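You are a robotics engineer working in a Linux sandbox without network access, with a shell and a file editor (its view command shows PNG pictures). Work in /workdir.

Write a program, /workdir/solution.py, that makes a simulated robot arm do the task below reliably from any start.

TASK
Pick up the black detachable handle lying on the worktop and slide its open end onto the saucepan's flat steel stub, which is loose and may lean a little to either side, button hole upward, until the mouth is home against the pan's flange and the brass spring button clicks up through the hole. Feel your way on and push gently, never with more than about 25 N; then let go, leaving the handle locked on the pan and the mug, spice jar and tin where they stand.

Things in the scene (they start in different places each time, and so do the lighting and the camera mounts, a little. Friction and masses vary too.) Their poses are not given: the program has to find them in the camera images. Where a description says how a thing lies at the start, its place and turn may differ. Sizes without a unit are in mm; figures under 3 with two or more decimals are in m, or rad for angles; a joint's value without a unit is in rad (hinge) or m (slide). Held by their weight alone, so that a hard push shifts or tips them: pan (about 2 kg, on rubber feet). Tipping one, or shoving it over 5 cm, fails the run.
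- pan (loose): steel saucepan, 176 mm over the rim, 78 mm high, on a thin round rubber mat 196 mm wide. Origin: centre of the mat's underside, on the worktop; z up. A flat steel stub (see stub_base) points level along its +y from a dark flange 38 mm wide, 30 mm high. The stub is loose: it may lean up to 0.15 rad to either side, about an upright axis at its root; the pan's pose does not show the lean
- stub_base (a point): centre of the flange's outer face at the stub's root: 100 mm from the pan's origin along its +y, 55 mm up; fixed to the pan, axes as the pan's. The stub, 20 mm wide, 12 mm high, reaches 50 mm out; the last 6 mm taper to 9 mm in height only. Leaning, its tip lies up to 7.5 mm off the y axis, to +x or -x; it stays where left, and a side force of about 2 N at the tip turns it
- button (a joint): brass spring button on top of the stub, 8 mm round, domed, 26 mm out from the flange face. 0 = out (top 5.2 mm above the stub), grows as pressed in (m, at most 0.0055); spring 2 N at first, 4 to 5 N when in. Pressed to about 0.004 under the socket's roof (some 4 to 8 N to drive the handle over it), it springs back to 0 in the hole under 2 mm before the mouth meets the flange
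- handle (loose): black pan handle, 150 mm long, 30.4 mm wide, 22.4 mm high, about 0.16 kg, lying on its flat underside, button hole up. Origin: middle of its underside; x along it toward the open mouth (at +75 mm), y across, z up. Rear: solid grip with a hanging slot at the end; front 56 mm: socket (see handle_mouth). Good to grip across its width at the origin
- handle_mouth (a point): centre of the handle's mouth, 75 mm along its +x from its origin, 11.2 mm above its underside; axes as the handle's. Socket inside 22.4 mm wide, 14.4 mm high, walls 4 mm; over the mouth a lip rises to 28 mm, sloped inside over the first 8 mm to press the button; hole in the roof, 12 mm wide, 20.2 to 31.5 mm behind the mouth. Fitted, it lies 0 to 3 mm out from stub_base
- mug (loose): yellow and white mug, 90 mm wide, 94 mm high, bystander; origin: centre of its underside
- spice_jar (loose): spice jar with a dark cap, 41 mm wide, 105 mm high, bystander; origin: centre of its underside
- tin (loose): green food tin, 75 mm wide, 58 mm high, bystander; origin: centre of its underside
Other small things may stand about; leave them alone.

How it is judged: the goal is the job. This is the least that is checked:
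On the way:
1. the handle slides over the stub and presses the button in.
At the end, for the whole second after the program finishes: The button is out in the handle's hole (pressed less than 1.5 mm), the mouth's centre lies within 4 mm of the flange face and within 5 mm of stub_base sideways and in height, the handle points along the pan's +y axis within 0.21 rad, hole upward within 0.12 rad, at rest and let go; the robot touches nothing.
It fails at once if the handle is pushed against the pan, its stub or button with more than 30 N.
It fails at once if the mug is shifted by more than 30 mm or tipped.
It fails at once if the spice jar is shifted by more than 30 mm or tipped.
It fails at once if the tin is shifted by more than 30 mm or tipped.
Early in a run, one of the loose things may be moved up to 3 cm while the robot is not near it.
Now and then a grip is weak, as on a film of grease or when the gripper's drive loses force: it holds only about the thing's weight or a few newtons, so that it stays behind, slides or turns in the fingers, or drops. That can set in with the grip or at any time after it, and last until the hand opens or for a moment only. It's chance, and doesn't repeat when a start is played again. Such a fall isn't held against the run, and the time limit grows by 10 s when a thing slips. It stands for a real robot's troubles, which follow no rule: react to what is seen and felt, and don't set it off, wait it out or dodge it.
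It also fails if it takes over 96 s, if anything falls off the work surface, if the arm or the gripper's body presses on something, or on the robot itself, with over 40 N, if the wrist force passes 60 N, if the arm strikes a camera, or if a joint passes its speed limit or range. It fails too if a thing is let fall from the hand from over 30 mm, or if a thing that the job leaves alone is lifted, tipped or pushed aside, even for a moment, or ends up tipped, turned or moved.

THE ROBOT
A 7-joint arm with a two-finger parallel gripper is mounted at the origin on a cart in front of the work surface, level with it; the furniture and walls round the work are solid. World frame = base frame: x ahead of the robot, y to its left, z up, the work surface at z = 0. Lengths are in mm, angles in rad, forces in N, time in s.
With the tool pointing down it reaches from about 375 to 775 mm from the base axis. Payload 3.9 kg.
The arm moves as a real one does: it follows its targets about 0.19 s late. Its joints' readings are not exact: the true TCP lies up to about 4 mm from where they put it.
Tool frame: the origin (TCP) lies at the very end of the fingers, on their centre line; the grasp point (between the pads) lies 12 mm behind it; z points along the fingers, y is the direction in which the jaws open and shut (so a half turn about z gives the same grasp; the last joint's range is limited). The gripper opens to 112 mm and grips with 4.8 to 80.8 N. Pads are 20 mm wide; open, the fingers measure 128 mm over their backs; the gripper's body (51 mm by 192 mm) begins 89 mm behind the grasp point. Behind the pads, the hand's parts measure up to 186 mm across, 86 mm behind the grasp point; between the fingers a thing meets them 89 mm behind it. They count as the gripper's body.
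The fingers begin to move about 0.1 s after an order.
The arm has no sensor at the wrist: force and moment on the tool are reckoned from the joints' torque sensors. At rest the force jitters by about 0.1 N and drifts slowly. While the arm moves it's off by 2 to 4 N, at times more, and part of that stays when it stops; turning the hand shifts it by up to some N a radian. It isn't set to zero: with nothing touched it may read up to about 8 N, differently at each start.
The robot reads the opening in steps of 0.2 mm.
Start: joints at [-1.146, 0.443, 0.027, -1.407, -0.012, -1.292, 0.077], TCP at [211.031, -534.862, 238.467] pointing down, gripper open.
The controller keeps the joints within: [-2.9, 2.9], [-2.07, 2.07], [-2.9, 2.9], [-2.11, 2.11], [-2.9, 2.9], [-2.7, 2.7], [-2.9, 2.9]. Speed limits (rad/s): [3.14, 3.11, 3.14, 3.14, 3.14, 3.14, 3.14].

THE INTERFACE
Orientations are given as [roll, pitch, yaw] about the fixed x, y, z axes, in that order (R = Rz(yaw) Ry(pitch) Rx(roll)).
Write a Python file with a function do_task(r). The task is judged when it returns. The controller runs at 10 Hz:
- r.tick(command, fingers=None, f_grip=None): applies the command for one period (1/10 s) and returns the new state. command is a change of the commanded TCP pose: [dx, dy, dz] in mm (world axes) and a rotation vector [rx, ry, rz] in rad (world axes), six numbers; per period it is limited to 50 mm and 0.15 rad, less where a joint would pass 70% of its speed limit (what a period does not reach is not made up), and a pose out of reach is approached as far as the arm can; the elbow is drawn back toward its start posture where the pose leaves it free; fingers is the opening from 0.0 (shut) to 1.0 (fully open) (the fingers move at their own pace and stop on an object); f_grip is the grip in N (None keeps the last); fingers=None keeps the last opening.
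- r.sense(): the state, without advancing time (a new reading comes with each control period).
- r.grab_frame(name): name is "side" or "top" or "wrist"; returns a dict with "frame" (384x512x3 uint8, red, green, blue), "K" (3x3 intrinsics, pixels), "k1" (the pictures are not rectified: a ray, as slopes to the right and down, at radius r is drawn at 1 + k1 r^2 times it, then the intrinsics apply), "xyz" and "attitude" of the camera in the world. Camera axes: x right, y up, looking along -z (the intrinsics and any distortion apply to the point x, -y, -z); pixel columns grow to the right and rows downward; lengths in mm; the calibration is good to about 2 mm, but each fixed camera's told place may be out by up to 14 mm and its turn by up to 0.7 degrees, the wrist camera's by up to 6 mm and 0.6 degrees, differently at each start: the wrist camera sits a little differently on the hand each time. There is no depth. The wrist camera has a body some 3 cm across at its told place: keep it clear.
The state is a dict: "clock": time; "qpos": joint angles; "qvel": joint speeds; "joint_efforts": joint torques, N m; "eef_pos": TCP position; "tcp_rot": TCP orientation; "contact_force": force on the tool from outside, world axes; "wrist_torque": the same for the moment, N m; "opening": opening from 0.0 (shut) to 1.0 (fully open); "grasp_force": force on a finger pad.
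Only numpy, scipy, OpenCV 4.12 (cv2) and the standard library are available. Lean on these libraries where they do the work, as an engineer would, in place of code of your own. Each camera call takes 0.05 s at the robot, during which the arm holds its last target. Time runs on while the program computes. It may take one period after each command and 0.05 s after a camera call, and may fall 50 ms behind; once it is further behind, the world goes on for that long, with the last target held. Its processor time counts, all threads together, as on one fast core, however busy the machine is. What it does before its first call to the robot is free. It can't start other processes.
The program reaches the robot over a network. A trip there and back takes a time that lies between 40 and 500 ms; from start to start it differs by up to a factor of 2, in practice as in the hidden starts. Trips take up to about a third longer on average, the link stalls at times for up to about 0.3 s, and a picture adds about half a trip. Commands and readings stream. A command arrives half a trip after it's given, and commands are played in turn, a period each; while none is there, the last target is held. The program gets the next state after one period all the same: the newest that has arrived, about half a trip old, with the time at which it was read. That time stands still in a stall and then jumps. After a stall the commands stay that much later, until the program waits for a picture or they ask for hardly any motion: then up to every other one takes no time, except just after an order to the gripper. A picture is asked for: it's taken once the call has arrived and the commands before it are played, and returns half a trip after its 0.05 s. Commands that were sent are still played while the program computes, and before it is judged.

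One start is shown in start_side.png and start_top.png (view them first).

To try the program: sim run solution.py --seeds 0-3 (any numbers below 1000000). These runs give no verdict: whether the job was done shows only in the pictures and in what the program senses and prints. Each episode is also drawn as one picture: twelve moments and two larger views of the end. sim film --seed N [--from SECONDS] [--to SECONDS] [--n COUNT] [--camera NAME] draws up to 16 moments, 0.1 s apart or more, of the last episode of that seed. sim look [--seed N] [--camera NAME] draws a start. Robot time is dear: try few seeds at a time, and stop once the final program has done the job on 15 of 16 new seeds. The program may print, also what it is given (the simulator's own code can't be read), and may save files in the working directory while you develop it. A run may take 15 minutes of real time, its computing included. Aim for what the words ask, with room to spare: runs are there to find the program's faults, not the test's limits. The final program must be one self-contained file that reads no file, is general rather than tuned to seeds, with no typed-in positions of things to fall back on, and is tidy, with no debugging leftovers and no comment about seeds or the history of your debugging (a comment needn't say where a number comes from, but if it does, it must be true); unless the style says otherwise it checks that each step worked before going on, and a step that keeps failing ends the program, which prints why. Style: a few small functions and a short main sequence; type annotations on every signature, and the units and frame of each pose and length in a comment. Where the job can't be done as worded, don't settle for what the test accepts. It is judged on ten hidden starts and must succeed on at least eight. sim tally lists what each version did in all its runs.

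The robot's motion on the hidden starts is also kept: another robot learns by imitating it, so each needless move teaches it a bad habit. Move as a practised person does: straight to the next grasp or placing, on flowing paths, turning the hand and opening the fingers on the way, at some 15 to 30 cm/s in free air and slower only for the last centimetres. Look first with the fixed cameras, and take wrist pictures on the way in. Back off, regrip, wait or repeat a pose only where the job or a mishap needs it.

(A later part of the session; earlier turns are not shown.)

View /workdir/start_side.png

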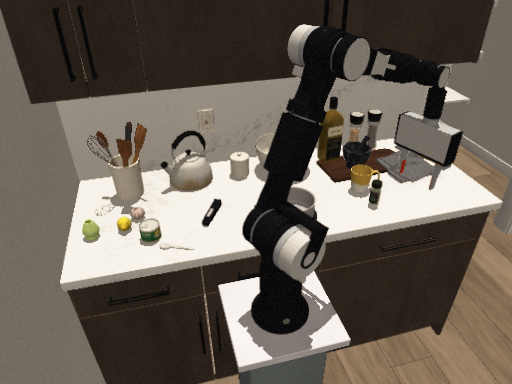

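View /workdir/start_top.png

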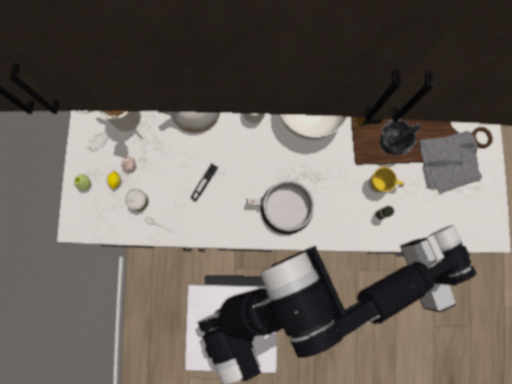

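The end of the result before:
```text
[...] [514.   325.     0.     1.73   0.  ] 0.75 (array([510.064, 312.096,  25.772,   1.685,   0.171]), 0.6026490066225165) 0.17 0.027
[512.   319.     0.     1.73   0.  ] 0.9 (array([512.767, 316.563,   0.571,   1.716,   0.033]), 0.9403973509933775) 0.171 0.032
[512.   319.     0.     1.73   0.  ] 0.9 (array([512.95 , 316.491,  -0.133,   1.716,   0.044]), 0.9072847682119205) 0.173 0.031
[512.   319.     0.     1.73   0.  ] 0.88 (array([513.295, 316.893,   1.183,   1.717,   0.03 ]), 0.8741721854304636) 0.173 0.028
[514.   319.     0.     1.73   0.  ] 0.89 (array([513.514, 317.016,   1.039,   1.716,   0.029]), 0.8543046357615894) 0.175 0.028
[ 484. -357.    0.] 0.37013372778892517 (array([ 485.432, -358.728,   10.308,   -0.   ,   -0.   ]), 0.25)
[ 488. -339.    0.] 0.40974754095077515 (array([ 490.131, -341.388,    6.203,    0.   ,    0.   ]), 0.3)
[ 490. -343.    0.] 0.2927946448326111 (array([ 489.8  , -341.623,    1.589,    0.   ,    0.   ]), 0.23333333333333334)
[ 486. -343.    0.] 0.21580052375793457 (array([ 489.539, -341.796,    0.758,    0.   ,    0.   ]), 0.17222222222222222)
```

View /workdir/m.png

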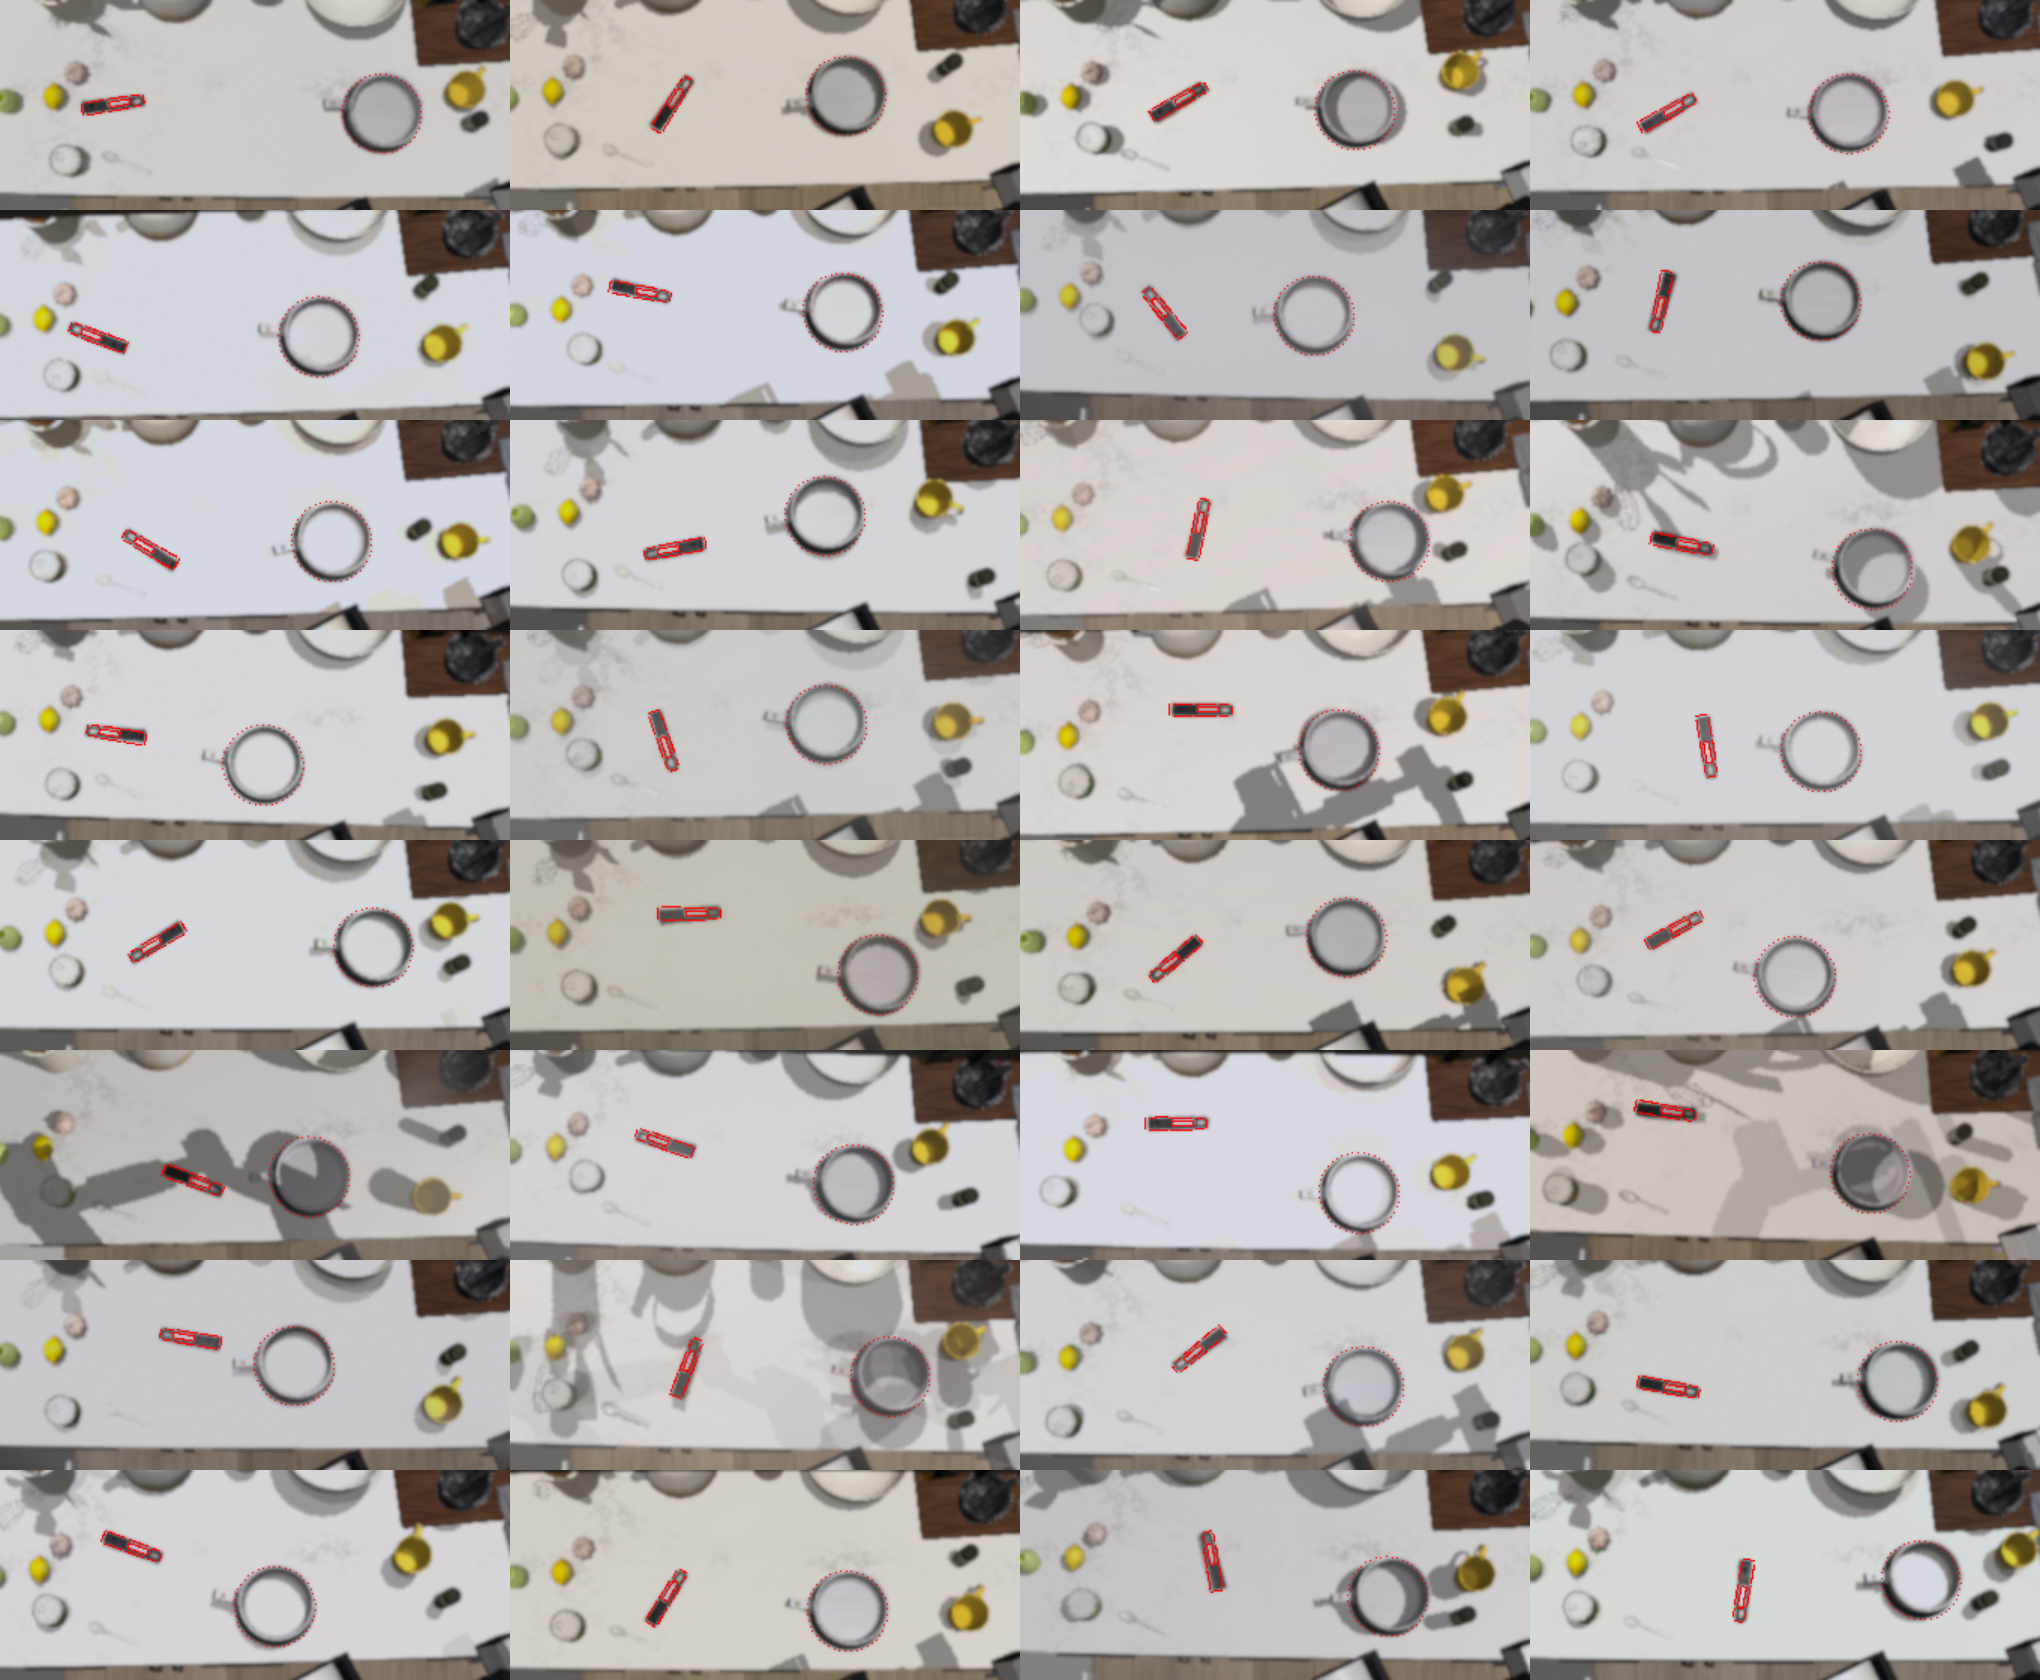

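```bash
cd /workdir; cat > dev/t2.py <<'E'
import sys,glob,time;sys.path.insert(0,'dev')
from vis import *
import pickle
np.set_printoptions(precision=3,suppress=True,linewidth=200)
d=pickle.load(open(glob.glob('data/p0*')[0],'rb'))
out=[]
for i in list(range(1,9))+list(range(11,35)):
    f=dict(d['top']); f['frame']=cv2.imread(f'pics/look_{i}.png')[...,::-1].copy()
    m,sm=search_mat(f,np.array([520,0]),(280,720),4.)
    v,g=plan_view(f,m+[0,0,63],(170,170),2.)
    yel=np.log((v[...,0]+10)/(v[...,2]+10))
    dog=cv2.GaussianBlur(yel,(0,0),1.5)-cv2.dilate(cv2.GaussianBlur(yel,(0,0),1.5),(np.abs(np.hypot(*np.mgrid[-7:8,-7:8])-6.5)<.6).astype('u1'))
    rr=np.linalg.norm((g-m)[...,:2],axis=2)
    dog[(rr<108)|(rr>140)]=-1
    _,pk,_,(c,r)=cv2.minMaxLoc(dog)
    b=g[r,c]-m; cv2.circle(dog,(c,r),8,-1,-1)
    print(i,round(pk,3),round(dog.max(),3),round(np.arctan2(b[1],b[0]),2),round(rr[r,c]))
    v=v.astype('u1'); cv2.circle(v,(c,r),7,(255,0,0)); out.append(cv2.resize(v,None,fx=1.3,fy=1.3))
cv2.imwrite('m.png',np.vstack([np.hstack(out[i:i+8]) for i in range(0,32,8)])[...,::-1])
log,p=pickle.load(open('data/p1.pkl','rb'))
out=[]
for f,s in p[:3]:
    im=(255*(f['frame']/170.).clip(0,1)**.55).astype('u1')
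    for q in project(f,np.array([489.6,-341.7,1])+98*MAT_NORMALS): cv2.circle(im,(int(q[0]+.5),int(q[1]+.5)),0,(255,0,0))
    out.append(cv2.resize(im[:200,130:430],None,fx=2,fy=2))
cv2.imwrite('m2.png',np.hstack(out)[...,::-1])
E
python3 dev/t2.py
```

View /workdir/m.png

View /workdir/m2.png

```text
1 0.121 0.006 1.46 131
2 0.081 0.005 1.79 129
3 0.113 0.002 1.47 125
4 0.095 0.002 1.62 128
5 0.079 0.004 1.49 126
6 0.059 0.011 1.51 124
7 0.056 0.003 1.55 126
8 0.12 0.005 1.54 124
11 0.042 0.008 1.75 126
12 0.048 0.007 1.7 127
13 0.092 0.023 1.51 126
14 0.104 0.004 1.36 127
15 0.08 0.002 1.45 121
16 0.072 0.002 1.51 130
17 0.113 0.003 1.78 127
18 0.069 0.007 1.43 125
19 0.094 0.015 1.57 128
20 0.066 0.003 1.56 128
21 0.097 0.001 1.51 128
22 0.082 0.001 1.45 121
23 0.057 0.004 1.65 124
24 0.096 0.003 1.42 123
25 0.071 0.017 1.64 124
26 0.088 0.003 1.44 123
27 0.066 0.004 1.59 124
28 0.089 0.03 1.52 128
29 0.07 0.002 1.71 129
30 0.092 0.006 1.55 124
31 0.064 0.002 1.42 123
32 0.08 0.004 1.49 124
33 0.082 0.002 1.65 122
34 0.017 0.014 1.59 128
```

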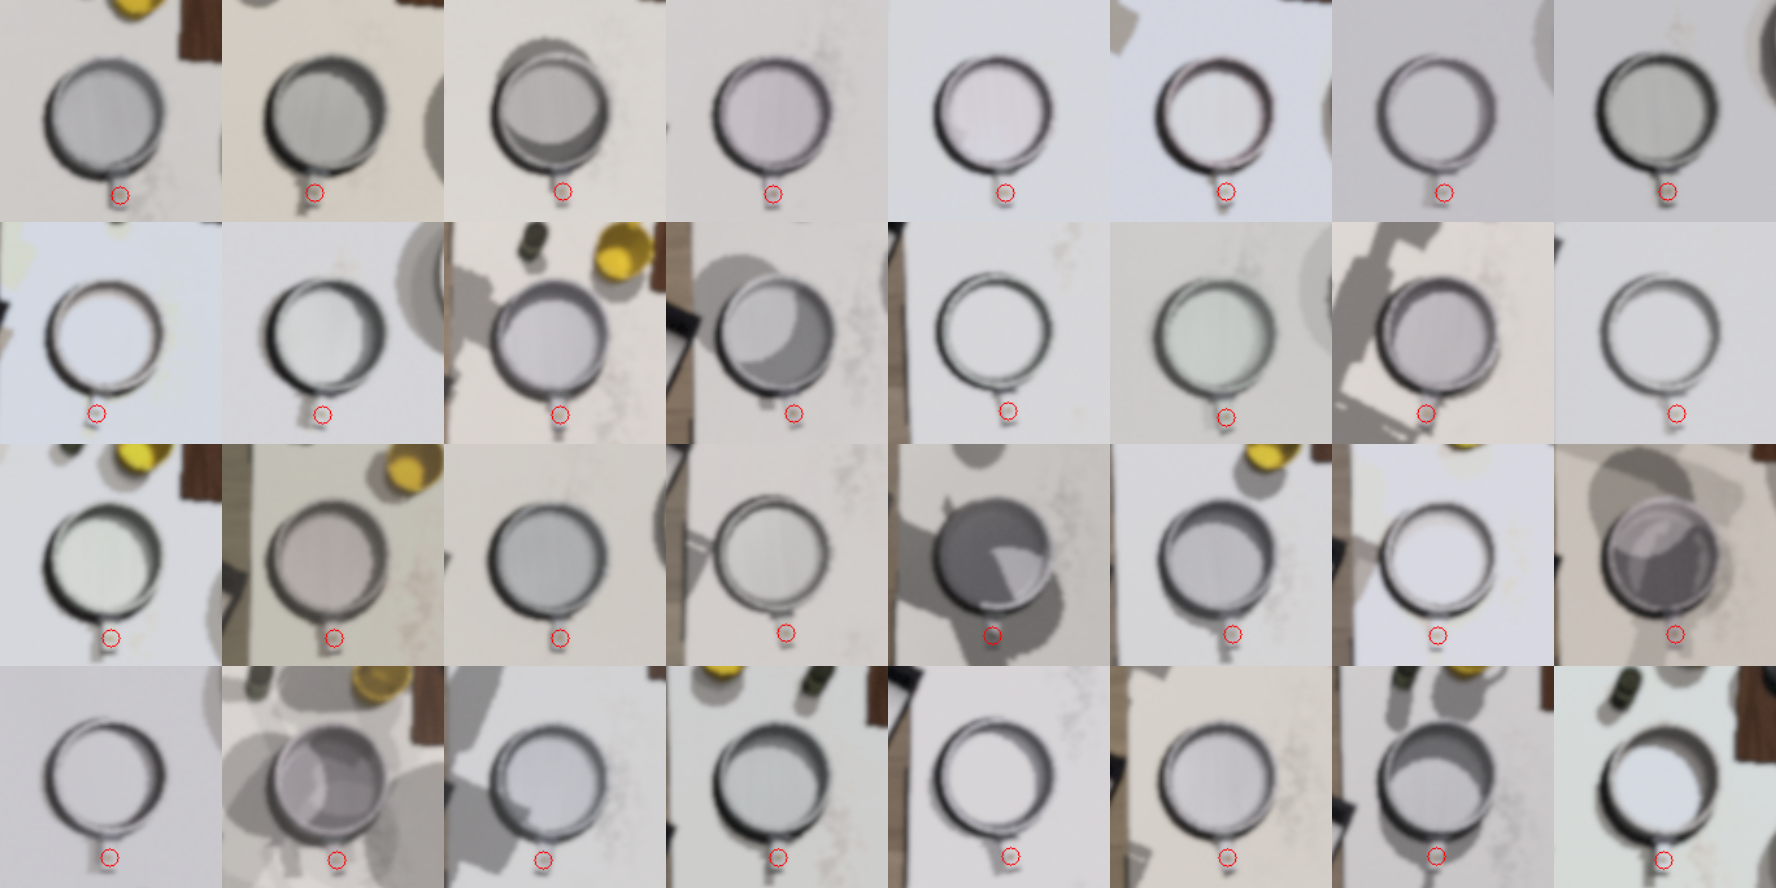

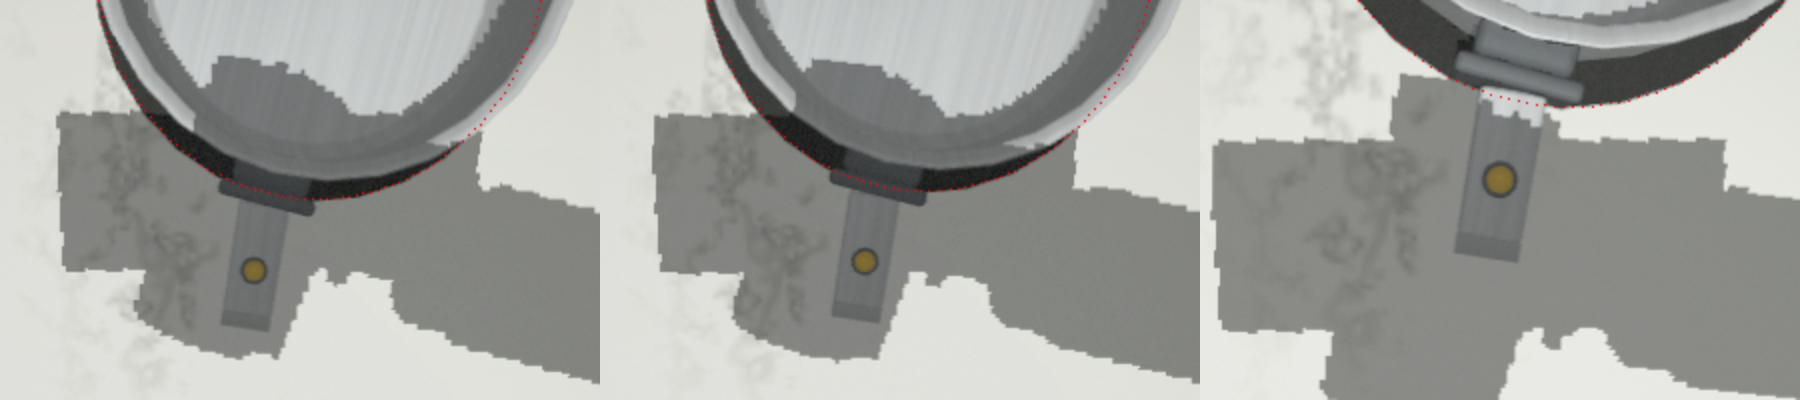

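```bash
cd /workdir; python3 - <<'E'
s=open('dev/vis.py').read()
s=s.replace("from scipy.ndimage","from scipy import fft\nfrom scipy.ndimage")
a=s.index("def edge_field"); b=s.index("def handle_outline")
s=s[:a]+'''def search_outline(pic: Picture, centre: Array, half: tuple[float, float], step: float,
                   points: Array, normals: Array, yaws: Array) -> tuple[Array, float]:
    view, grid = plan_view(pic, np.r_[centre[:2], points[:, 2].mean()], half, step)
    shade = np.log(cv2.GaussianBlur(view.mean(2), (0, 0), 0.7) + 8)
    slope = (cv2.Sobel(shade, -1, 1, 0) + 1j * cv2.Sobel(shade, -1, 0, 1)) / 8
    shape = [fft.next_fast_len(n + int(np.abs(points).max() / step)) for n in shade.shape]
    spectrum = fft.fft2((slope / (np.abs(slope) + 0.06)).astype(np.complex64), shape)
    radius = np.hypot(grid[..., 0], grid[..., 1])
    in_reach = (radius > REACH[0]) & (radius < REACH[1])
    best, pose = -1.0, np.zeros(5)
    for yaw in yaws:
        spots, facing = ((a[:, 0] + 1j * a[:, 1]) * np.exp(1j * yaw) for a in (points / step, normals))
        kernel = np.zeros(shape, np.complex64)
        np.add.at(kernel, (np.round(spots.imag).astype(int), np.round(spots.real).astype(int)), facing / len(points))
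        score = fft.ifft2(spectrum * fft.fft2(kernel).conj()).real[:len(grid), :grid.shape[1]] * in_reach
        _, peak, _, (col, row) = cv2.minMaxLoc(score)
        if peak > best:
            best, pose = peak, np.r_[grid[row, col, :2], 0.0, yaw, 0.0]
    return pose, best


'''+s[b:]
a=s.index("def in_reach"); b=s.index("def fit_edges")
s=s[:a]+s[b:]
s+='''

def ring(step: float, inner: float, outer: float) -> Array:
    n = int(outer / step) + 1
    radius = np.hypot(*np.mgrid[-n:n + 1, -n:n + 1]) * step
    return ((radius >= inner) & (radius <= outer)).astype(np.uint8)


def ring_mean(image: Array, step: float, inner: float, outer: float) -> Array:
    mask = ring(step, inner, outer)
    return cv2.filter2D(image, -1, mask / mask.sum())


def coarse_button(pic: Picture, pan: Array, toward: Array) -> Array:
    view, grid = plan_view(pic, np.r_[pan[:2], BUTTON_Z], (160, 160), 2.0)
    brass = cv2.GaussianBlur(np.log((view[..., 0] + 10) / (view[..., 2] + 10)), (0, 0), 1.5)
    spot = brass - cv2.dilate(brass, ring(2.0, 12.0, 14.0))
    out = (grid - pan[:3])[..., :2]
    radius = np.linalg.norm(out, axis=2)
    facing = out @ (toward - pan)[:2] / np.linalg.norm((toward - pan)[:2]) / (ROOT_OUT + BUTTON_OUT)
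    score = np.where(np.abs(radius - ROOT_OUT - BUTTON_OUT) < 12, spot + 0.03 * facing, -1.0)
    return grid.reshape(-1, 3)[score.argmax()]


def find_button(pic: Picture, near: Array, half: float) -> tuple[Array, float]:
    step = 0.6
    view, grid = plan_view(pic, np.r_[near[:2], BUTTON_Z], (half, half), step)
    brass = cv2.GaussianBlur(np.log((view[..., 0] + 6) / (view[..., 2] + 6)), (0, 0), 1.0)
    shade = np.log(view.mean(2) + 6)
    colour = ring_mean(brass, step, 0.0, 3.8) - cv2.dilate(brass, ring(step, 6.5, 7.5))
    collar = np.minimum(ring_mean(shade, step, 0.0, 3.8), ring_mean(shade, step, 6.0, 7.5)) - ring_mean(shade, step, 4.4, 5.3)
    _, score, _, (col, row) = cv2.minMaxLoc(colour + collar)
    return grid[row, col], score


def stub_scores(pic: Picture, button: Array, yaws: Array) -> Array:
    along, across = np.arange(-23.0, 23.5, 1.0), np.array([-10.7, -9.3, 9.3, 10.7])
    spots = (along[:, None] + 1j * across) * np.exp(1j * yaws)[:, None, None]
    points = np.stack([spots.real + button[0], spots.imag + button[1], np.full(spots.shape, STUB_TOP)], -1)
    pixels = project(pic, points).astype(np.float32).reshape(len(yaws), -1, 2)
    shade = cv2.remap(np.log(pic["frame"].astype(np.float32) + 6), pixels, None, cv2.INTER_LINEAR, borderMode=cv2.BORDER_REPLICATE)
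    shade = shade.reshape(*spots.shape, 3)
    step = gaussian_filter1d(shade[:, :, 1::2] - shade[:, :, 0::2], 2.0, axis=1)
    size = np.linalg.norm(step, axis=3)
    return (size / (size + 0.3) * np.abs(along)[:, None]).mean((1, 2)) / np.abs(along).mean()
'''
open('dev/vis.py','w').write(s)
E
cat > dev/t3.py <<'E'
import sys,glob,time;sys.path.insert(0,'dev')
from vis import *
import pickle
np.set_printoptions(precision=3,suppress=True,linewidth=200)
cv2.setNumThreads(1)
d=pickle.load(open(glob.glob('data/p0*')[0],'rb'))
for i in [1,2,26,34]:
    f=dict(d['top']); f['frame']=cv2.imread(f'pics/look_{i}.png')[...,::-1].copy()
    t=time.time()
    h,sc=search_outline(f,np.array([520,0]),(240,640),4.,HANDLE_POINTS,HANDLE_NORMALS,np.arange(36)*np.pi/18)
    m,sm=search_outline(f,np.array([520,0]),(280,720),4.,98*MAT_NORMALS,MAT_NORMALS,[0])
    print(i,h,round(sc,2),m,round(sm,2),coarse_button(f,m,h),round(time.time()-t,3))
log,p=pickle.load(open('data/p1.pkl','rb'))
for f,s in p[:5]:
    t=time.time()
    b,sc=find_button(f,np.array([512,-215]),60)
    for rr in (5.4,):
        q,ok=fit_edges(f,rr*MAT_NORMALS[::5],MAT_NORMALS[::5],np.r_[b[:2],61,0,0],np.array([2,2,1e-4,1e-4,1e-4]),(2,1.2))
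    yaws=1.4+np.arange(-.2,.2,.005); ss=stub_scores(f,q,yaws)
    print(b,sc,q,ok,yaws[ss.argmax()],ss.max(),np.median(ss),time.time()-t)
    v,g=plan_view(f,q[:3],(8,8),.1); rad=np.linalg.norm(g-q[:3],axis=2)
    print([int(v.mean(2)[np.abs(rad-x)<.1].mean()) for x in np.arange(3,7,.25)])
E
python3 dev/t3.py
```

```text
1 [512.    304.      0.      1.745   0.   ] 0.71 [ 492. -352.    0.    0.    0.] 0.76 [ 506. -222.   63.] 0.08
2 [512.    184.      0.      2.618   0.   ] 0.65 [ 536. -240.    0.    0.    0.] 0.78 [ 508. -114.   63.] 0.074
26 [620.    252.      0.      1.396   0.   ] 0.72 [ 468. -248.    0.    0.    0.] 0.59 [ 484. -126.   63.] 0.062
34 [472.     60.      0.      6.109   0.   ] 0.63 [ 500. -376.    0.    0.    0.] 0.75 [ 498. -248.   63.] 0.07
[ 503.  -215.6   63. ] 1.4266191720962524 [ 503.28  -215.356   61.       0.       0.   ] 1.0 1.5400000000000003 0.5909365499797075 0.11547948926074794 0.08147120475769043
[28, 27, 25, 23, 20, 18, 16, 16, 18, 21, 26, 30, 33, 36, 37, 37]
[ 503.  -215.6   63. ] 1.4181058406829834 [ 503.182 -215.47    61.       0.       0.   ] 1.0 1.5400000000000003 0.580481953702975 0.12477805757299539 0.06587338447570801
[28, 27, 26, 24, 21, 19, 17, 16, 18, 21, 26, 30, 34, 36, 37, 38]
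[ 503.  -216.2   63. ] 1.5158933401107788 [ 503.032 -216.019   61.      -0.       0.   ] 1.0 1.5350000000000001 0.5418852097017394 0.23701297452498693 0.07587695121765137
[30, 30, 28, 26, 23, 20, 17, 17, 18, 22, 28, 34, 39, 41, 42, 42]
[ 503.  -216.2   63. ] 1.5229148864746094 [ 503.004 -216.209   61.      -0.       0.   ] 1.0 1.5250000000000001 0.6582941759269739 0.14253225951667275 0.08838295936584473
[31, 31, 29, 27, 24, 21, 18, 17, 19, 23, 29, 36, 41, 44, 47, 49]
[ 503.  -217.4   63. ] 0.2817072868347168 [ 502.881 -216.497   61.       0.       0.   ] 0.5277777777777778 1.5150000000000001 0.5260172371189042 0.36951157628905296 0.0767509937286377
[73, 68, 64, 60, 58, 57, 56, 56, 57, 65, 81, 95, 102, 104, 106, 107]
```

```bash
cd /workdir; cat > dev/mot.py <<'E'


def compose(a: Array, b: Array) -> Array:
    return np.r_[place(a, b[:3]), a[3:] + b[3:]]


def hand_for(handle: Array, held: Array) -> Array:
    hand = np.r_[0.0, 0.0, 0.0, handle[3:] - held[3:]]
    hand[:3] = handle[:3] - place(hand, held[:3])
    return hand


class Arm:
    def __init__(self, r: Any) -> None:
        self.r = r
        self.state = r.sense()
        self.target = self.measured()
        pic = r.grab_frame("wrist")
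        hand = Rotation.from_euler("xyz", self.state["tcp_rot"]) * Rotation.from_euler("x", np.pi)
        self.mount = hand.inv().apply(pic["xyz"] - self.state["eef_pos"])
        self.mount_turn = hand.inv() * Rotation.from_euler("xyz", pic["attitude"])
        self.mount_error = np.zeros(3)
        view, grid = plan_view(self.in_hand(pic), np.array([0, 0, 14.0]), (40, 80), 0.5)
        red = (view[..., 0] > 3 * view[..., 1]) & (view[..., 0] > 25)
        pads = [grid[red & (side * grid[..., 1] > 30)] for side in (1, -1)]
        self.mount_error[1] = -np.mean([p[:, 1].mean() for p in pads])
        print('mount', self.mount, self.mount_error, [(len(p), p.mean(0)) for p in pads])

    def measured(self) -> Array:
        return np.r_[self.state["eef_pos"], self.state["tcp_rot"][2], self.state["tcp_rot"][1]]

    def in_hand(self, pic: Picture) -> Picture:
        return {**pic, "xyz": self.mount + self.mount_error, "attitude": self.mount_turn.as_euler("xyz")}

    def look(self) -> Picture:
        pic = self.r.grab_frame("wrist")
        self.state = self.r.sense()
        hand = Rotation.from_euler("xyz", pic["attitude"]) * self.mount_turn.inv()
        return {**pic, "xyz": pic["xyz"] + hand.apply(self.mount_error)}

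    def step(self, target: Array, **grip: float) -> None:
        spin = (turn(target) * turn(self.target).inv()).as_rotvec()
        self.state = self.r.tick([*(target - self.target)[:3], *spin], **grip)
        self.target = target.copy()

    def glide(self, *legs: tuple[Array, float], ease: int = 5, **grip: float) -> None:
        path = [self.target]
        for pose, speed in legs:
            change = pose - path[-1]
            ticks = max(np.linalg.norm(change[:3]) / speed, np.abs(change[3:]).max() / 1.3) / 0.1
            path += list(np.linspace(path[-1], pose, max(1, int(np.ceil(ticks))) + 1)[1:])
        window = np.hanning(ease + 2)[1:-1]
        moves = np.array([np.convolve(c, window / window.sum()) for c in np.diff(path, axis=0).T]).T
        for move in moves:
            self.step(self.target + move, **grip)


def do_task(r):
    np.set_printoptions(precision=3,suppress=True,linewidth=200)
    top = r.grab_frame("top")
    arm = Arm(r)
    h,sc=search_outline(top,np.array([520,0]),(240,640),4.,HANDLE_POINTS,HANDLE_NORMALS,np.arange(36)*np.pi/18)
    m,sm=search_outline(top,np.array([520,0]),(280,720),4.,98*MAT_NORMALS,MAT_NORMALS,[0])
    b=coarse_button(top,m,h)
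    az=np.arctan2(h[1],h[0]); h[3]=az+wrap(h[3]-az)
    d1=np.linalg.norm((b-arm.target[:3])[:2]); d2=np.linalg.norm((b-h[:3])[:2])
    yaw=arm.target[3]+(h[3]-arm.target[3])*d1/(d1+d2)
    arm.glide((np.r_[b[:2]-70*heading(yaw)[:2],190,yaw,0],280),fingers=.55)
    pic=arm.look()
    b,sc=find_button(pic,b,45)
    b,ok=fit_edges(pic,5.25*MAT_NORMALS[::5],MAT_NORMALS[::5],np.r_[b[:2],61,0,0],np.array([2,2,1e-4,1e-4,1e-4]),(1.2,))
    a0=np.arctan2(*(b-m)[1::-1])
    yaws=a0+np.arange(-.4,.4,.005); sy=yaws[stub_scores(pic,b,yaws).argmax()]
    arc=MAT_NORMALS[(np.abs(MAT_NORMALS@heading(a0)-.65)<.31)]
    m2,sm=search_outline(pic,b[:3]-126*heading(sy),(130,130),2.,98*arc,arc,[0])
    m3,ok=fit_edges(pic,98*arc,arc,np.r_[m2[:2],1,0,0],np.array([5,5,1e-4,1e-4,1e-4]),(5,2.5))
    root=b[:3]-26*heading(sy); py=np.arctan2(*(root-m3[:3])[1::-1])
    print('pan',b,sc,sy,m,m2,sm,m3,ok,py,np.linalg.norm((root-m3[:3])[:2]))
    arm.glide((np.r_[h[:2],100,h[3],0],280))
    pic=arm.look()
    h2,sc=search_outline(pic,h,(130,130),2.,HANDLE_POINTS,HANDLE_NORMALS,h[3]+np.arange(-4,5)*.07)
    h3,ok=fit_edges(pic,HANDLE_POINTS,HANDLE_NORMALS,h2,np.array([5,5,3,.1,1e-4]),(5,2.5))
    print('handle',h,h2,sc,h3,ok)
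    arm.mount_error[2]-=h3[2]; h3[2]=0; h3[4]=0
    g=compose(h3,np.array([3,0,6,0,0]))
    arm.glide((g+[0,0,40,0,0],200),(g,120),fingers=.45)
    for i in range(8): arm.step(g,fingers=0,f_grip=50)
    pic=arm.look()
    held,ok=fit_edges(arm.in_hand(pic),HANDLE_POINTS,HANDLE_NORMALS,np.array([-3,0,-6,0,0.]),np.array([5,3,3,.05,.02]),(6,2.5))
    print('held',held,ok,arm.state['opening']*112,arm.state['grasp_force'],arm.measured(),g)
    H=np.r_[held[:2],-arm.measured()[2],held[3],0]
    def hp(gap,yaw,dz=0): return hand_for(np.r_[(root+(gap+75)*heading(yaw))[:2],43.8+dz,yaw-np.pi,0],H)
    arm.glide((g+[0,0,80,0,0],250),(hp(55,sy,32),280))
    pic=arm.look()
    held2,ok=fit_edges(arm.in_hand(pic),HANDLE_POINTS,HANDLE_NORMALS,held,np.array([5,3,3,.05,.02]),(6,2.5))
    b2,sc=find_button(pic,b,30)
    b2,ok2=fit_edges(pic,5.25*MAT_NORMALS[::5],MAT_NORMALS[::5],np.r_[b2[:2],61,0,0],np.array([2,2,1e-4,1e-4,1e-4]),(1.5,))
    sy2=yaws[stub_scores(pic,b2,yaws).argmax()]
    print('look',held2,ok,b2,sc,ok2,sy2)
    root=b2[:3]-26*heading(sy)
    arm.glide((hp(55,sy),120))
    for i in range(5): arm.step(hp(55,sy))
    arm.look()
    f0=arm.state['contact_force']
    def F(): return turn(arm.target).inv().apply(arm.state['contact_force']-f0)
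    def show(tag): print(tag,round(arm.state['clock'],2),turn(arm.target).inv().apply((arm.measured()-arm.target)[:3]),F())
    gap=55
    while gap>22 and np.linalg.norm(F())<14:
        gap-=.6; arm.step(hp(gap,sy)); show(round(gap,1))
    arm.look()
    for sgn in (-1,1):
        dz=0
        while abs(dz)<4 and abs(F()[2])<7:
            dz+=sgn*.2; arm.step(hp(gap,sy,dz)); show(('z',round(dz,1)))
        for k in np.linspace(dz,0,6): arm.step(hp(gap,sy,k))
        for i in range(4): arm.step(hp(gap,sy)); show('rest')
    g0=gap
    while gap>-4 and np.linalg.norm(F())<14:
        gap-=.5 if gap>3 else .25; arm.step(hp(gap,py+(sy-py)*np.clip((gap-8)/(g0-8),0,1))); show(round(gap,1))
    for i in range(6): arm.step(arm.target); show('hold')
    arm.look()
    for i in range(6): arm.step(arm.target,fingers=.45); show('open')
    arm.look()
    arm.glide((arm.target+[0,0,70,0,0],200))
    arm.look()
E
cat > dev/wrap.py <<'E'


_real_do_task = do_task
class _Rec:
    def __init__(s, r): s.r=r; s.log=[]; s.pics=[]
    def sense(s): return s.r.sense()
    def tick(s, c, **k):
        st=s.r.tick(c, **k); s.log.append((np.array(c),k,st)); return st
    def grab_frame(s, n):
        f=s.r.grab_frame(n); s.pics.append((n,f,s.r.sense(),len(s.log))); return f
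def do_task(r):
    import pickle, time
    np.set_printoptions(precision=3,suppress=True,linewidth=200)
    rec=_Rec(r)
    try: _real_do_task(rec)
    finally:
        n=f'/workdir/data/r_{int(time.time()*1000)%10**8}.pkl'; print('saved',n)
        pickle.dump((rec.log,rec.pics),open(n,'wb'))
E
cat dev/vis.py dev/mot.py dev/wrap.py > dev/run.py; sim run dev/run.py --seeds 0
```

```text
seed 0: ran (35.41 s, 0.08 s of it while the program computed)
  peaks (forces smoothed over 0.04 s; joint_speed as a share of its limit): {'wrist_N': 11.15, 'joint_speed': 0.27}
  printed:
    mount [ 81.242   3.725 189.955] [0.    1.525 0.   ] [(1991, array([-15.469,  63.68 ,  14.   ])), (2457, array([-14.864, -66.73 ,  14.   ]))]
    pan [ 498.24  -217.886   61.       0.       0.   ] 1.411814570426941 1.5293016199197822 [ 492. -352.    0.    0.    0.] [ 483.013 -343.778    0.       0.       0.   ] 0.8793076276779175 [ 484.084 -343.124    1.      -0.       0.   ] 0.9814814814814815 1.4398006486438113 100.11826491443657
    handle [512.    304.      0.      1.745   0.   ] [512.    318.      0.      1.745   0.   ] 0.8960012197494507 [511.801 316.766   2.547   1.719   0.   ] 0.8609271523178808
    held [-0.873  0.564 -6.833 -0.007  0.024] 0.7615894039735099 30.072149866190895 49.91343855857849 [511.351 319.29    6.555   1.718  -0.001] [511.359 319.733   6.      1.719   0.   ]
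    look [-0.045  0.437 -7.942 -0.007 -0.003] 0.8211920529801324 [ 505.334 -215.3     61.       0.       0.   ] 1.476749062538147 1.0 1.5593016199197822
    54.4 13.32 [-0.271  0.011  0.357] [ 0.62  -0.908 -0.233]
    53.8 13.43 [-0.784  0.01   0.522] [ 0.225 -1.245 -0.181]
    53.2 13.49 [-1.387  0.044  0.564] [ 0.091 -1.45  -0.176]
    52.6 13.61 [-1.764 -0.012  0.499] [ 0.225 -1.111 -0.112]
    52.0 13.72 [-2.011  0.065  0.521] [ 0.495 -0.962 -0.577]
    51.4 13.81 [-2.085  0.097  0.585] [ 0.204 -0.77  -0.291]
    50.8 13.91 [-2.051  0.111  0.629] [-0.399 -1.131  0.177]
    50.2 14.02 [-1.946  0.091  0.659] [-0.657 -1.383 -0.174]
    49.6 14.11 [-2.08   0.096  0.629] [-0.874 -1.71   0.044]
    49.0 14.22 [-1.961  0.082  0.62 ] [-1.061 -1.835  0.165]
    48.4 14.32 [-2.024  0.085  0.614] [-0.777 -1.772 -0.039]
    47.8 14.41 [-2.072  0.101  0.633] [-0.434 -1.532  0.131]
    47.2 14.48 [-2.215  0.081  0.621] [-0.198 -1.515  0.115]
    46.6 14.62 [-2.013  0.086  0.608] [ 0.109 -1.605 -0.25 ]
    46.0 14.72 [-1.973  0.094  0.634] [-0.251 -1.712 -0.771]
    45.4 14.82 [-2.016  0.075  0.622] [-0.262 -1.302 -0.584]
    44.8 14.88 [-2.292  0.097  0.612] [ 0.008 -1.056 -0.647]
    44.2 15.02 [-2.165  0.104  0.602] [-0.341 -1.204 -0.718]
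    43.6 15.11 [-2.152  0.121  0.638] [-0.039 -1.516 -0.279]
    43.0 15.21 [-2.18   0.103  0.631] [ 0.292 -1.78   0.124]
    42.4 15.32 [-2.08   0.087  0.618] [ 0.27  -1.469 -0.038]
    41.8 15.43 [-2.068  0.089  0.612] [ 0.45  -1.4   -0.533]
    41.2 15.53 [-2.145  0.044  0.573] [ 0.532 -1.91  -1.115]
    40.6 15.61 [-2.331  0.035  0.546] [ 0.258 -1.404 -1.139]
    40.0 15.72 [-2.227  0.049  0.565] [-0.354 -0.256 -1.472]
    39.4 15.82 [-2.149  0.034  0.564] [-0.331 -0.932 -2.108]
    38.8 15.91 [-2.202  0.047  0.55 ] [-1.018 -1.416 -1.947]
    38.2 16.02 [-2.163  0.057  0.579] [-1.118 -0.954 -1.872]
    37.6 16.12 [-2.145  0.043  0.568] [-1.566 -1.314 -2.108]
    37.0 16.2 [-2.257  0.064  0.588] [-1.22  -1.043 -2.152]
    36.4 16.32 [-2.126  0.073  0.602] [-1.32  -1.931 -1.49 ]
    35.8 16.4 [-2.267  0.076  0.595] [-1.124 -2.065 -1.754]
    35.2 16.52 [-2.118  0.07   0.587] [-1.375 -1.087 -2.084]
    34.6 16.62 [-2.139  0.111  0.62 ] [-1.747 -1.321 -2.155]
    34.0 16.7 [-2.353  0.102  0.598] [-1.98  -1.549 -2.327]
    33.4 16.82 [-2.344  0.084  0.608] [-1.803 -1.201 -3.024]
    32.8 16.92 [-2.37   0.108  0.635] [-1.385 -0.672 -2.451]
    32.2 17.02 [-2.334  0.085  0.615] [-0.994 -0.919 -2.179]
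    31.6 17.12 [-2.334  0.094  0.61 ] [-1.193 -0.818 -1.718]
    31.0 17.23 [-2.328  0.105  0.611] [-1.067 -0.943 -2.033]
    30.4 17.31 [-2.448  0.092  0.61 ] [-0.956 -1.097 -2.235]
    29.8 17.42 [-2.389  0.117  0.632] [-0.211 -0.8   -2.514]
    29.2 17.48 [-2.571  0.073  0.605] [ 0.562 -1.233 -2.699]
    28.6 17.62 [-2.366  0.098  0.627] [ 0.624 -1.667 -3.806]
    28.0 17.71 [-2.428  0.057  0.6  ] [ 0.215 -1.957 -3.662]
    27.4 17.81 [-2.403  0.093  0.634] [-0.511 -2.177 -3.428]
    26.8 17.93 [-2.334  0.128  0.644] [-0.599 -1.777 -3.468]
    26.2 18.02 [-2.369  0.087  0.616] [-0.558 -1.314 -2.867]
    25.6 18.12 [-2.313  0.107  0.63 ] [-1.01  -0.868 -2.565]
    25.0 18.23 [-2.331  0.121  0.632] [-0.458 -1.285 -2.956]
    24.4 18.32 [-2.397  0.13   0.64 ] [ 0.105 -0.928 -2.999]
    23.8 18.38 [-2.605  0.137  0.652] [ 0.003 -1.127 -2.733]
    23.2 18.52 [-2.304  0.148  0.627] [ 0.29  -0.648 -1.661]
    22.6 18.62 [-2.318  0.154  0.618] [-0.225 -0.947 -2.431]
    22.0 18.73 [-2.332  0.179  0.613] [-0.193 -1.432 -2.426]
    ('z', -0.2) 19.22 [-0.057  0.299  0.824] [-1.422 -0.045 -1.998]
    ('z', -0.4) 19.32 [0.014 0.311 0.983] [-1.451 -0.002 -2.203]
    ('z', -0.6) 19.43 [0.087 0.333 1.217] [-1.489  0.132 -2.356]
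    ('z', -0.8) 19.52 [0.153 0.367 1.409] [-1.784 -0.123 -2.001]
    ('z', -1.0) 19.62 [0.192 0.323 1.479] [-2.122  1.167 -1.1  ]
    ('z', -1.2) 19.72 [0.336 0.095 1.502] [-1.927  0.569  0.468]
    ('z', -1.4) 19.82 [ 0.457 -0.146  1.503] [-1.691  0.514  1.302]
    ('z', -1.6) 19.93 [ 0.475 -0.232  1.439] [-1.787 -0.064  1.807]
    ('z', -1.8) 20.01 [ 0.542 -0.289  1.451] [-1.882 -0.6    1.934]
    ('z', -2.0) 20.12 [ 0.533 -0.295  1.425] [-2.203 -0.723  2.296]
    ('z', -2.2) 20.19 [ 0.569 -0.141  1.503] [-1.923 -0.438  2.354]
    ('z', -2.4) 20.31 [0.536 0.087 1.522] [-1.555 -0.568  2.208]
    ('z', -2.6) 20.43 [0.525 0.229 1.555] [-0.842 -0.028  2.076]
    ('z', -2.8) 20.51 [0.538 0.242 1.588] [-0.872  0.435  2.066]
    ('z', -3.0) 20.62 [0.375 0.337 1.614] [-1.583  0.751  2.098]
    ('z', -3.2) 20.69 [0.23  0.35  1.679] [-1.656  1.003  2.117]
    ('z', -3.4) 20.78 [0.139 0.401 1.748] [-2.275  0.911  2.358]
    ('z', -3.6) 20.92 [0.002 0.418 1.714] [-2.735  0.722  2.259]
    ('z', -3.8) 21.02 [-0.067  0.423  1.767] [-3.282  0.915  2.615]
    ('z', -4.0) 21.12 [0.141 0.248 1.806] [-2.829  0.245  3.015]
    rest 21.82 [ 0.686  0.595 -2.675] [-3.328 -1.226  5.736]
    rest 21.9 [ 0.637  0.535 -2.415] [-2.471 -0.471  3.696]
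    rest 22.02 [ 0.494  0.196 -1.364] [-2.369  0.112  2.107]
    rest 22.12 [ 0.209 -0.095 -0.483] [-2.413  0.166  1.753]
    ('z', 0.2) 22.15 [ 0.17  -0.139 -0.543] [-2.531  0.085  1.581]
    ('z', 0.4) 22.15 [ 0.17  -0.139 -0.743] [-2.531  0.085  1.581]
    ('z', 0.6) 22.42 [ 0.023 -0.665 -0.438] [-3.47  -0.812  1.134]
    ('z', 0.8) 22.52 [ 0.199 -0.76  -0.586] [-3.028 -0.734  0.738]
    ('z', 1.0) 22.62 [ 0.295 -0.664 -0.663] [-2.509 -0.692 -0.141]
    ('z', 1.2) 22.71 [ 0.365 -0.574 -0.682] [-1.985 -0.452 -1.68 ]
    ('z', 1.4) 22.82 [ 0.3   -0.633 -0.716] [-2.185 -0.051 -3.017]
    ('z', 1.6) 22.89 [ 0.324 -0.63  -0.797] [-1.92   0.137 -3.615]
    ('z', 1.8) 23.0 [ 0.326 -0.645 -0.822] [-0.826  0.288 -4.869]
    ('z', 2.0) 23.12 [ 0.321 -0.65  -0.821] [-0.088  0.397 -6.559]
    ('z', 2.2) 23.2 [ 0.307 -0.671 -0.913] [-0.146  0.269 -7.914]
    rest 23.93 [ 0.298 -0.572  2.411] [  1.935  -1.275 -10.306]
    rest 24.01 [ 0.237 -0.55   2.393] [  1.983  -1.532 -10.379]
    rest 24.06 [ 0.251 -0.505  2.405] [  2.034  -1.2   -10.667]
    rest 24.06 [ 0.251 -0.505  2.405] [  2.034  -1.2   -10.667]
    21.5 24.32 [-0.401  0.626  2.329] [ 1.387 -0.857 -9.618]
    21.0 24.42 [-0.883  0.535  2.305] [ 1.437 -0.717 -9.063]
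    20.5 24.52 [-1.344  0.393  2.307] [ 1.026 -1.154 -9.071]
    20.0 24.61 [-1.832  0.162  2.284] [-0.189 -0.931 -8.824]
    19.5 24.71 [-2.318 -0.128  2.285] [-1.586 -1.085 -8.445]
    19.0 24.81 [-2.829 -0.503  2.049] [-3.974 -0.711 -7.727]
    18.5 24.93 [-3.102 -1.177  1.073] [-3.321  0.343 -4.818]
    18.0 25.02 [-2.979 -1.451  0.733] [-1.873 -1.195 -2.09 ]
    17.5 25.11 [-2.86  -1.061  0.688] [-2.292 -1.441 -2.264]
    17.0 25.23 [-2.685 -0.429  0.631] [-2.314 -2.442 -2.212]
    16.5 25.32 [-2.809 -0.18   0.556] [-3.225 -2.945 -1.201]
    16.0 25.41 [-3.086 -0.402  0.527] [-3.581 -2.054 -0.946]
    15.5 25.51 [-3.283 -0.591  0.478] [-3.803 -2.714 -0.155]
    15.0 25.58 [-3.055 -0.756  0.539] [-4.    -1.654 -0.875]
    14.5 25.72 [-1.882 -0.802  0.635] [-2.701 -1.907 -0.278]
    14.0 25.82 [-1.386 -0.925  0.635] [-2.378 -1.668 -0.682]
    13.5 25.9 [-1.49  -1.103  0.622] [-2.41  -1.801 -1.05 ]
    13.0 26.02 [-1.683 -1.13   0.651] [-2.536 -1.672  0.488]
    12.5 26.12 [-1.797 -1.254  0.619] [-2.324 -1.591  0.486]
    12.0 26.2 [-2.008 -1.399  0.629] [-1.818 -2.267  0.166]
    11.5 26.32 [-1.921 -1.455  0.609] [-2.013 -3.182 -0.403]
    11.0 26.43 [-1.975 -1.564  0.581] [-1.335 -3.824  0.   ]
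    10.5 26.51 [-2.016 -1.564  0.563] [-1.415 -4.062  0.202]
    10.0 26.62 [-1.95  -1.406  0.598] [-1.064 -4.117 -0.937]
    9.5 26.7 [-2.089 -1.362  0.6  ] [-1.321 -4.31  -0.885]
    9.0 26.82 [-2.037 -1.222  0.605] [-0.848 -3.371 -0.55 ]
    8.5 26.92 [-2.051 -1.189  0.607] [-0.52  -3.711 -1.166]
    8.0 26.92 [-2.546 -1.456  0.607] [-0.508 -3.713 -1.166]
    7.5 26.92 [-3.046 -1.452  0.607] [-0.508 -3.713 -1.166]
    7.0 27.21 [-2.076 -0.57   0.632] [-2.217 -3.135 -1.534]
    6.5 27.32 [-2.    -0.301  0.621] [-2.329 -2.027 -2.089]
    6.0 27.41 [-2.122 -0.104  0.627] [-2.7   -1.914 -1.567]
    5.5 27.52 [-2.021  0.023  0.629] [-2.865 -2.092 -1.112]
    5.0 27.6 [-1.947  0.071  0.665] [-3.105 -2.341 -1.294]
    4.5 27.72 [-1.612  0.088  0.704] [-2.91  -1.893 -2.267]
    4.0 27.81 [-1.431  0.111  0.755] [-1.975 -2.096 -2.371]
    3.5 27.9 [-1.244  0.078  0.777] [-2.484 -1.714 -2.882]
    3.0 28.02 [-0.851  0.085  0.826] [-1.94  -1.375 -3.463]
    2.7 28.12 [-0.629  0.076  0.8  ] [-0.662 -1.404 -2.779]
    2.5 28.21 [-0.763  0.038  0.755] [-1.103 -1.995 -2.377]
    2.2 28.3 [-0.79   0.01   0.715] [-0.858 -2.086 -1.766]
    2.0 28.41 [-0.748 -0.03   0.651] [-0.599 -1.496 -1.108]
    1.7 28.42 [-0.926 -0.039  0.642] [-0.682 -1.728 -1.007]
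    1.5 28.42 [-1.176 -0.037  0.642] [-0.682 -1.728 -1.007]
    1.2 28.68 [-0.228 -0.121  0.62 ] [ 1.245 -0.338 -1.729]
    1.0 28.82 [-0.48  -0.088  0.544] [ 0.845 -1.376 -1.001]
    0.7 28.91 [-0.707 -0.081  0.547] [ 0.8   -1.354 -0.867]
    0.5 28.98 [-0.916 -0.048  0.643] [ 0.964 -1.603 -1.404]
    0.2 29.11 [-1.127 -0.046  0.581] [ 0.644 -2.019 -0.727]
    -0.0 29.23 [-1.272 -0.044  0.535] [ 0.086 -2.299 -0.594]
    -0.3 29.32 [-1.377 -0.005  0.529] [-0.34  -2.108 -0.286]
    -0.5 29.42 [-1.448 -0.036  0.474] [-0.815 -1.985 -0.543]
    -0.8 29.52 [-1.462 -0.063  0.46 ] [-1.043 -2.161 -0.561]
    -1.0 29.62 [-1.349 -0.055  0.479] [-1.13  -1.859 -1.228]
    -1.3 29.73 [-1.197 -0.095  0.468] [-1.115 -1.174 -1.285]
    -1.5 29.82 [-1.159 -0.093  0.463] [-1.575 -1.394 -1.216]
    -1.8 29.92 [-1.08  -0.101  0.481] [-1.541 -1.283 -1.073]
    -2.0 30.01 [-1.11  -0.062  0.507] [-1.931 -1.956 -1.088]
    -2.3 30.09 [-1.321 -0.005  0.502] [-2.262 -2.293 -0.912]
    -2.5 30.15 [-1.518  0.002  0.473] [-2.691 -2.291 -0.526]
    -2.8 30.15 [-1.768  0.004  0.473] [-2.691 -2.291 -0.526]
    -3.0 30.43 [-1.904 -0.031  0.378] [-5.428 -2.283 -0.154]
    -3.3 30.52 [-2.125 -0.001  0.368] [-6.125 -2.348  0.196]
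    -3.5 30.62 [-2.324  0.013  0.325] [-6.758 -2.548  0.465]
    -3.8 30.7 [-2.576  0.02   0.298] [-7.359 -2.593  0.793]
    -4.0 30.82 [-2.763  0.03   0.262] [-8.035 -2.56   1.348]
    hold 30.92 [-2.779  0.042  0.245] [-8.444 -2.895  1.551]
    hold 31.02 [-2.744  0.033  0.256] [-8.848 -2.594  1.127]
    hold 31.12 [-2.708  0.043  0.311] [-9.426 -2.911  0.812]
    hold 31.18 [-2.701  0.022  0.271] [-9.882 -2.883  0.793]
    hold 31.31 [-2.731  0.024  0.262] [-10.419  -2.669   1.024]
    hold 31.41 [-2.734  0.061  0.249] [-10.543  -2.852   1.439]
    open 31.82 [-2.758  0.097  0.238] [-10.074  -2.637   1.895]
    open 32.03 [-2.722  0.088  0.215] [-10.05   -2.604   1.879]
    open 32.15 [-2.719  0.104  0.23 ] [-10.033  -2.55    1.92 ]
    open 32.25 [-1.369  0.455  0.532] [ 0.336 -0.21   1.743]
    open 32.35 [-0.025  0.931  0.867] [-1.084 -0.302  1.98 ]
    open 32.44 [0.238 0.893 0.897] [-1.288  0.244  1.703]
    saved /workdir/data/r_18414300.pkl
seed 0 drawn, picture: /workdir/pics/film_3_0.png
1 run
```

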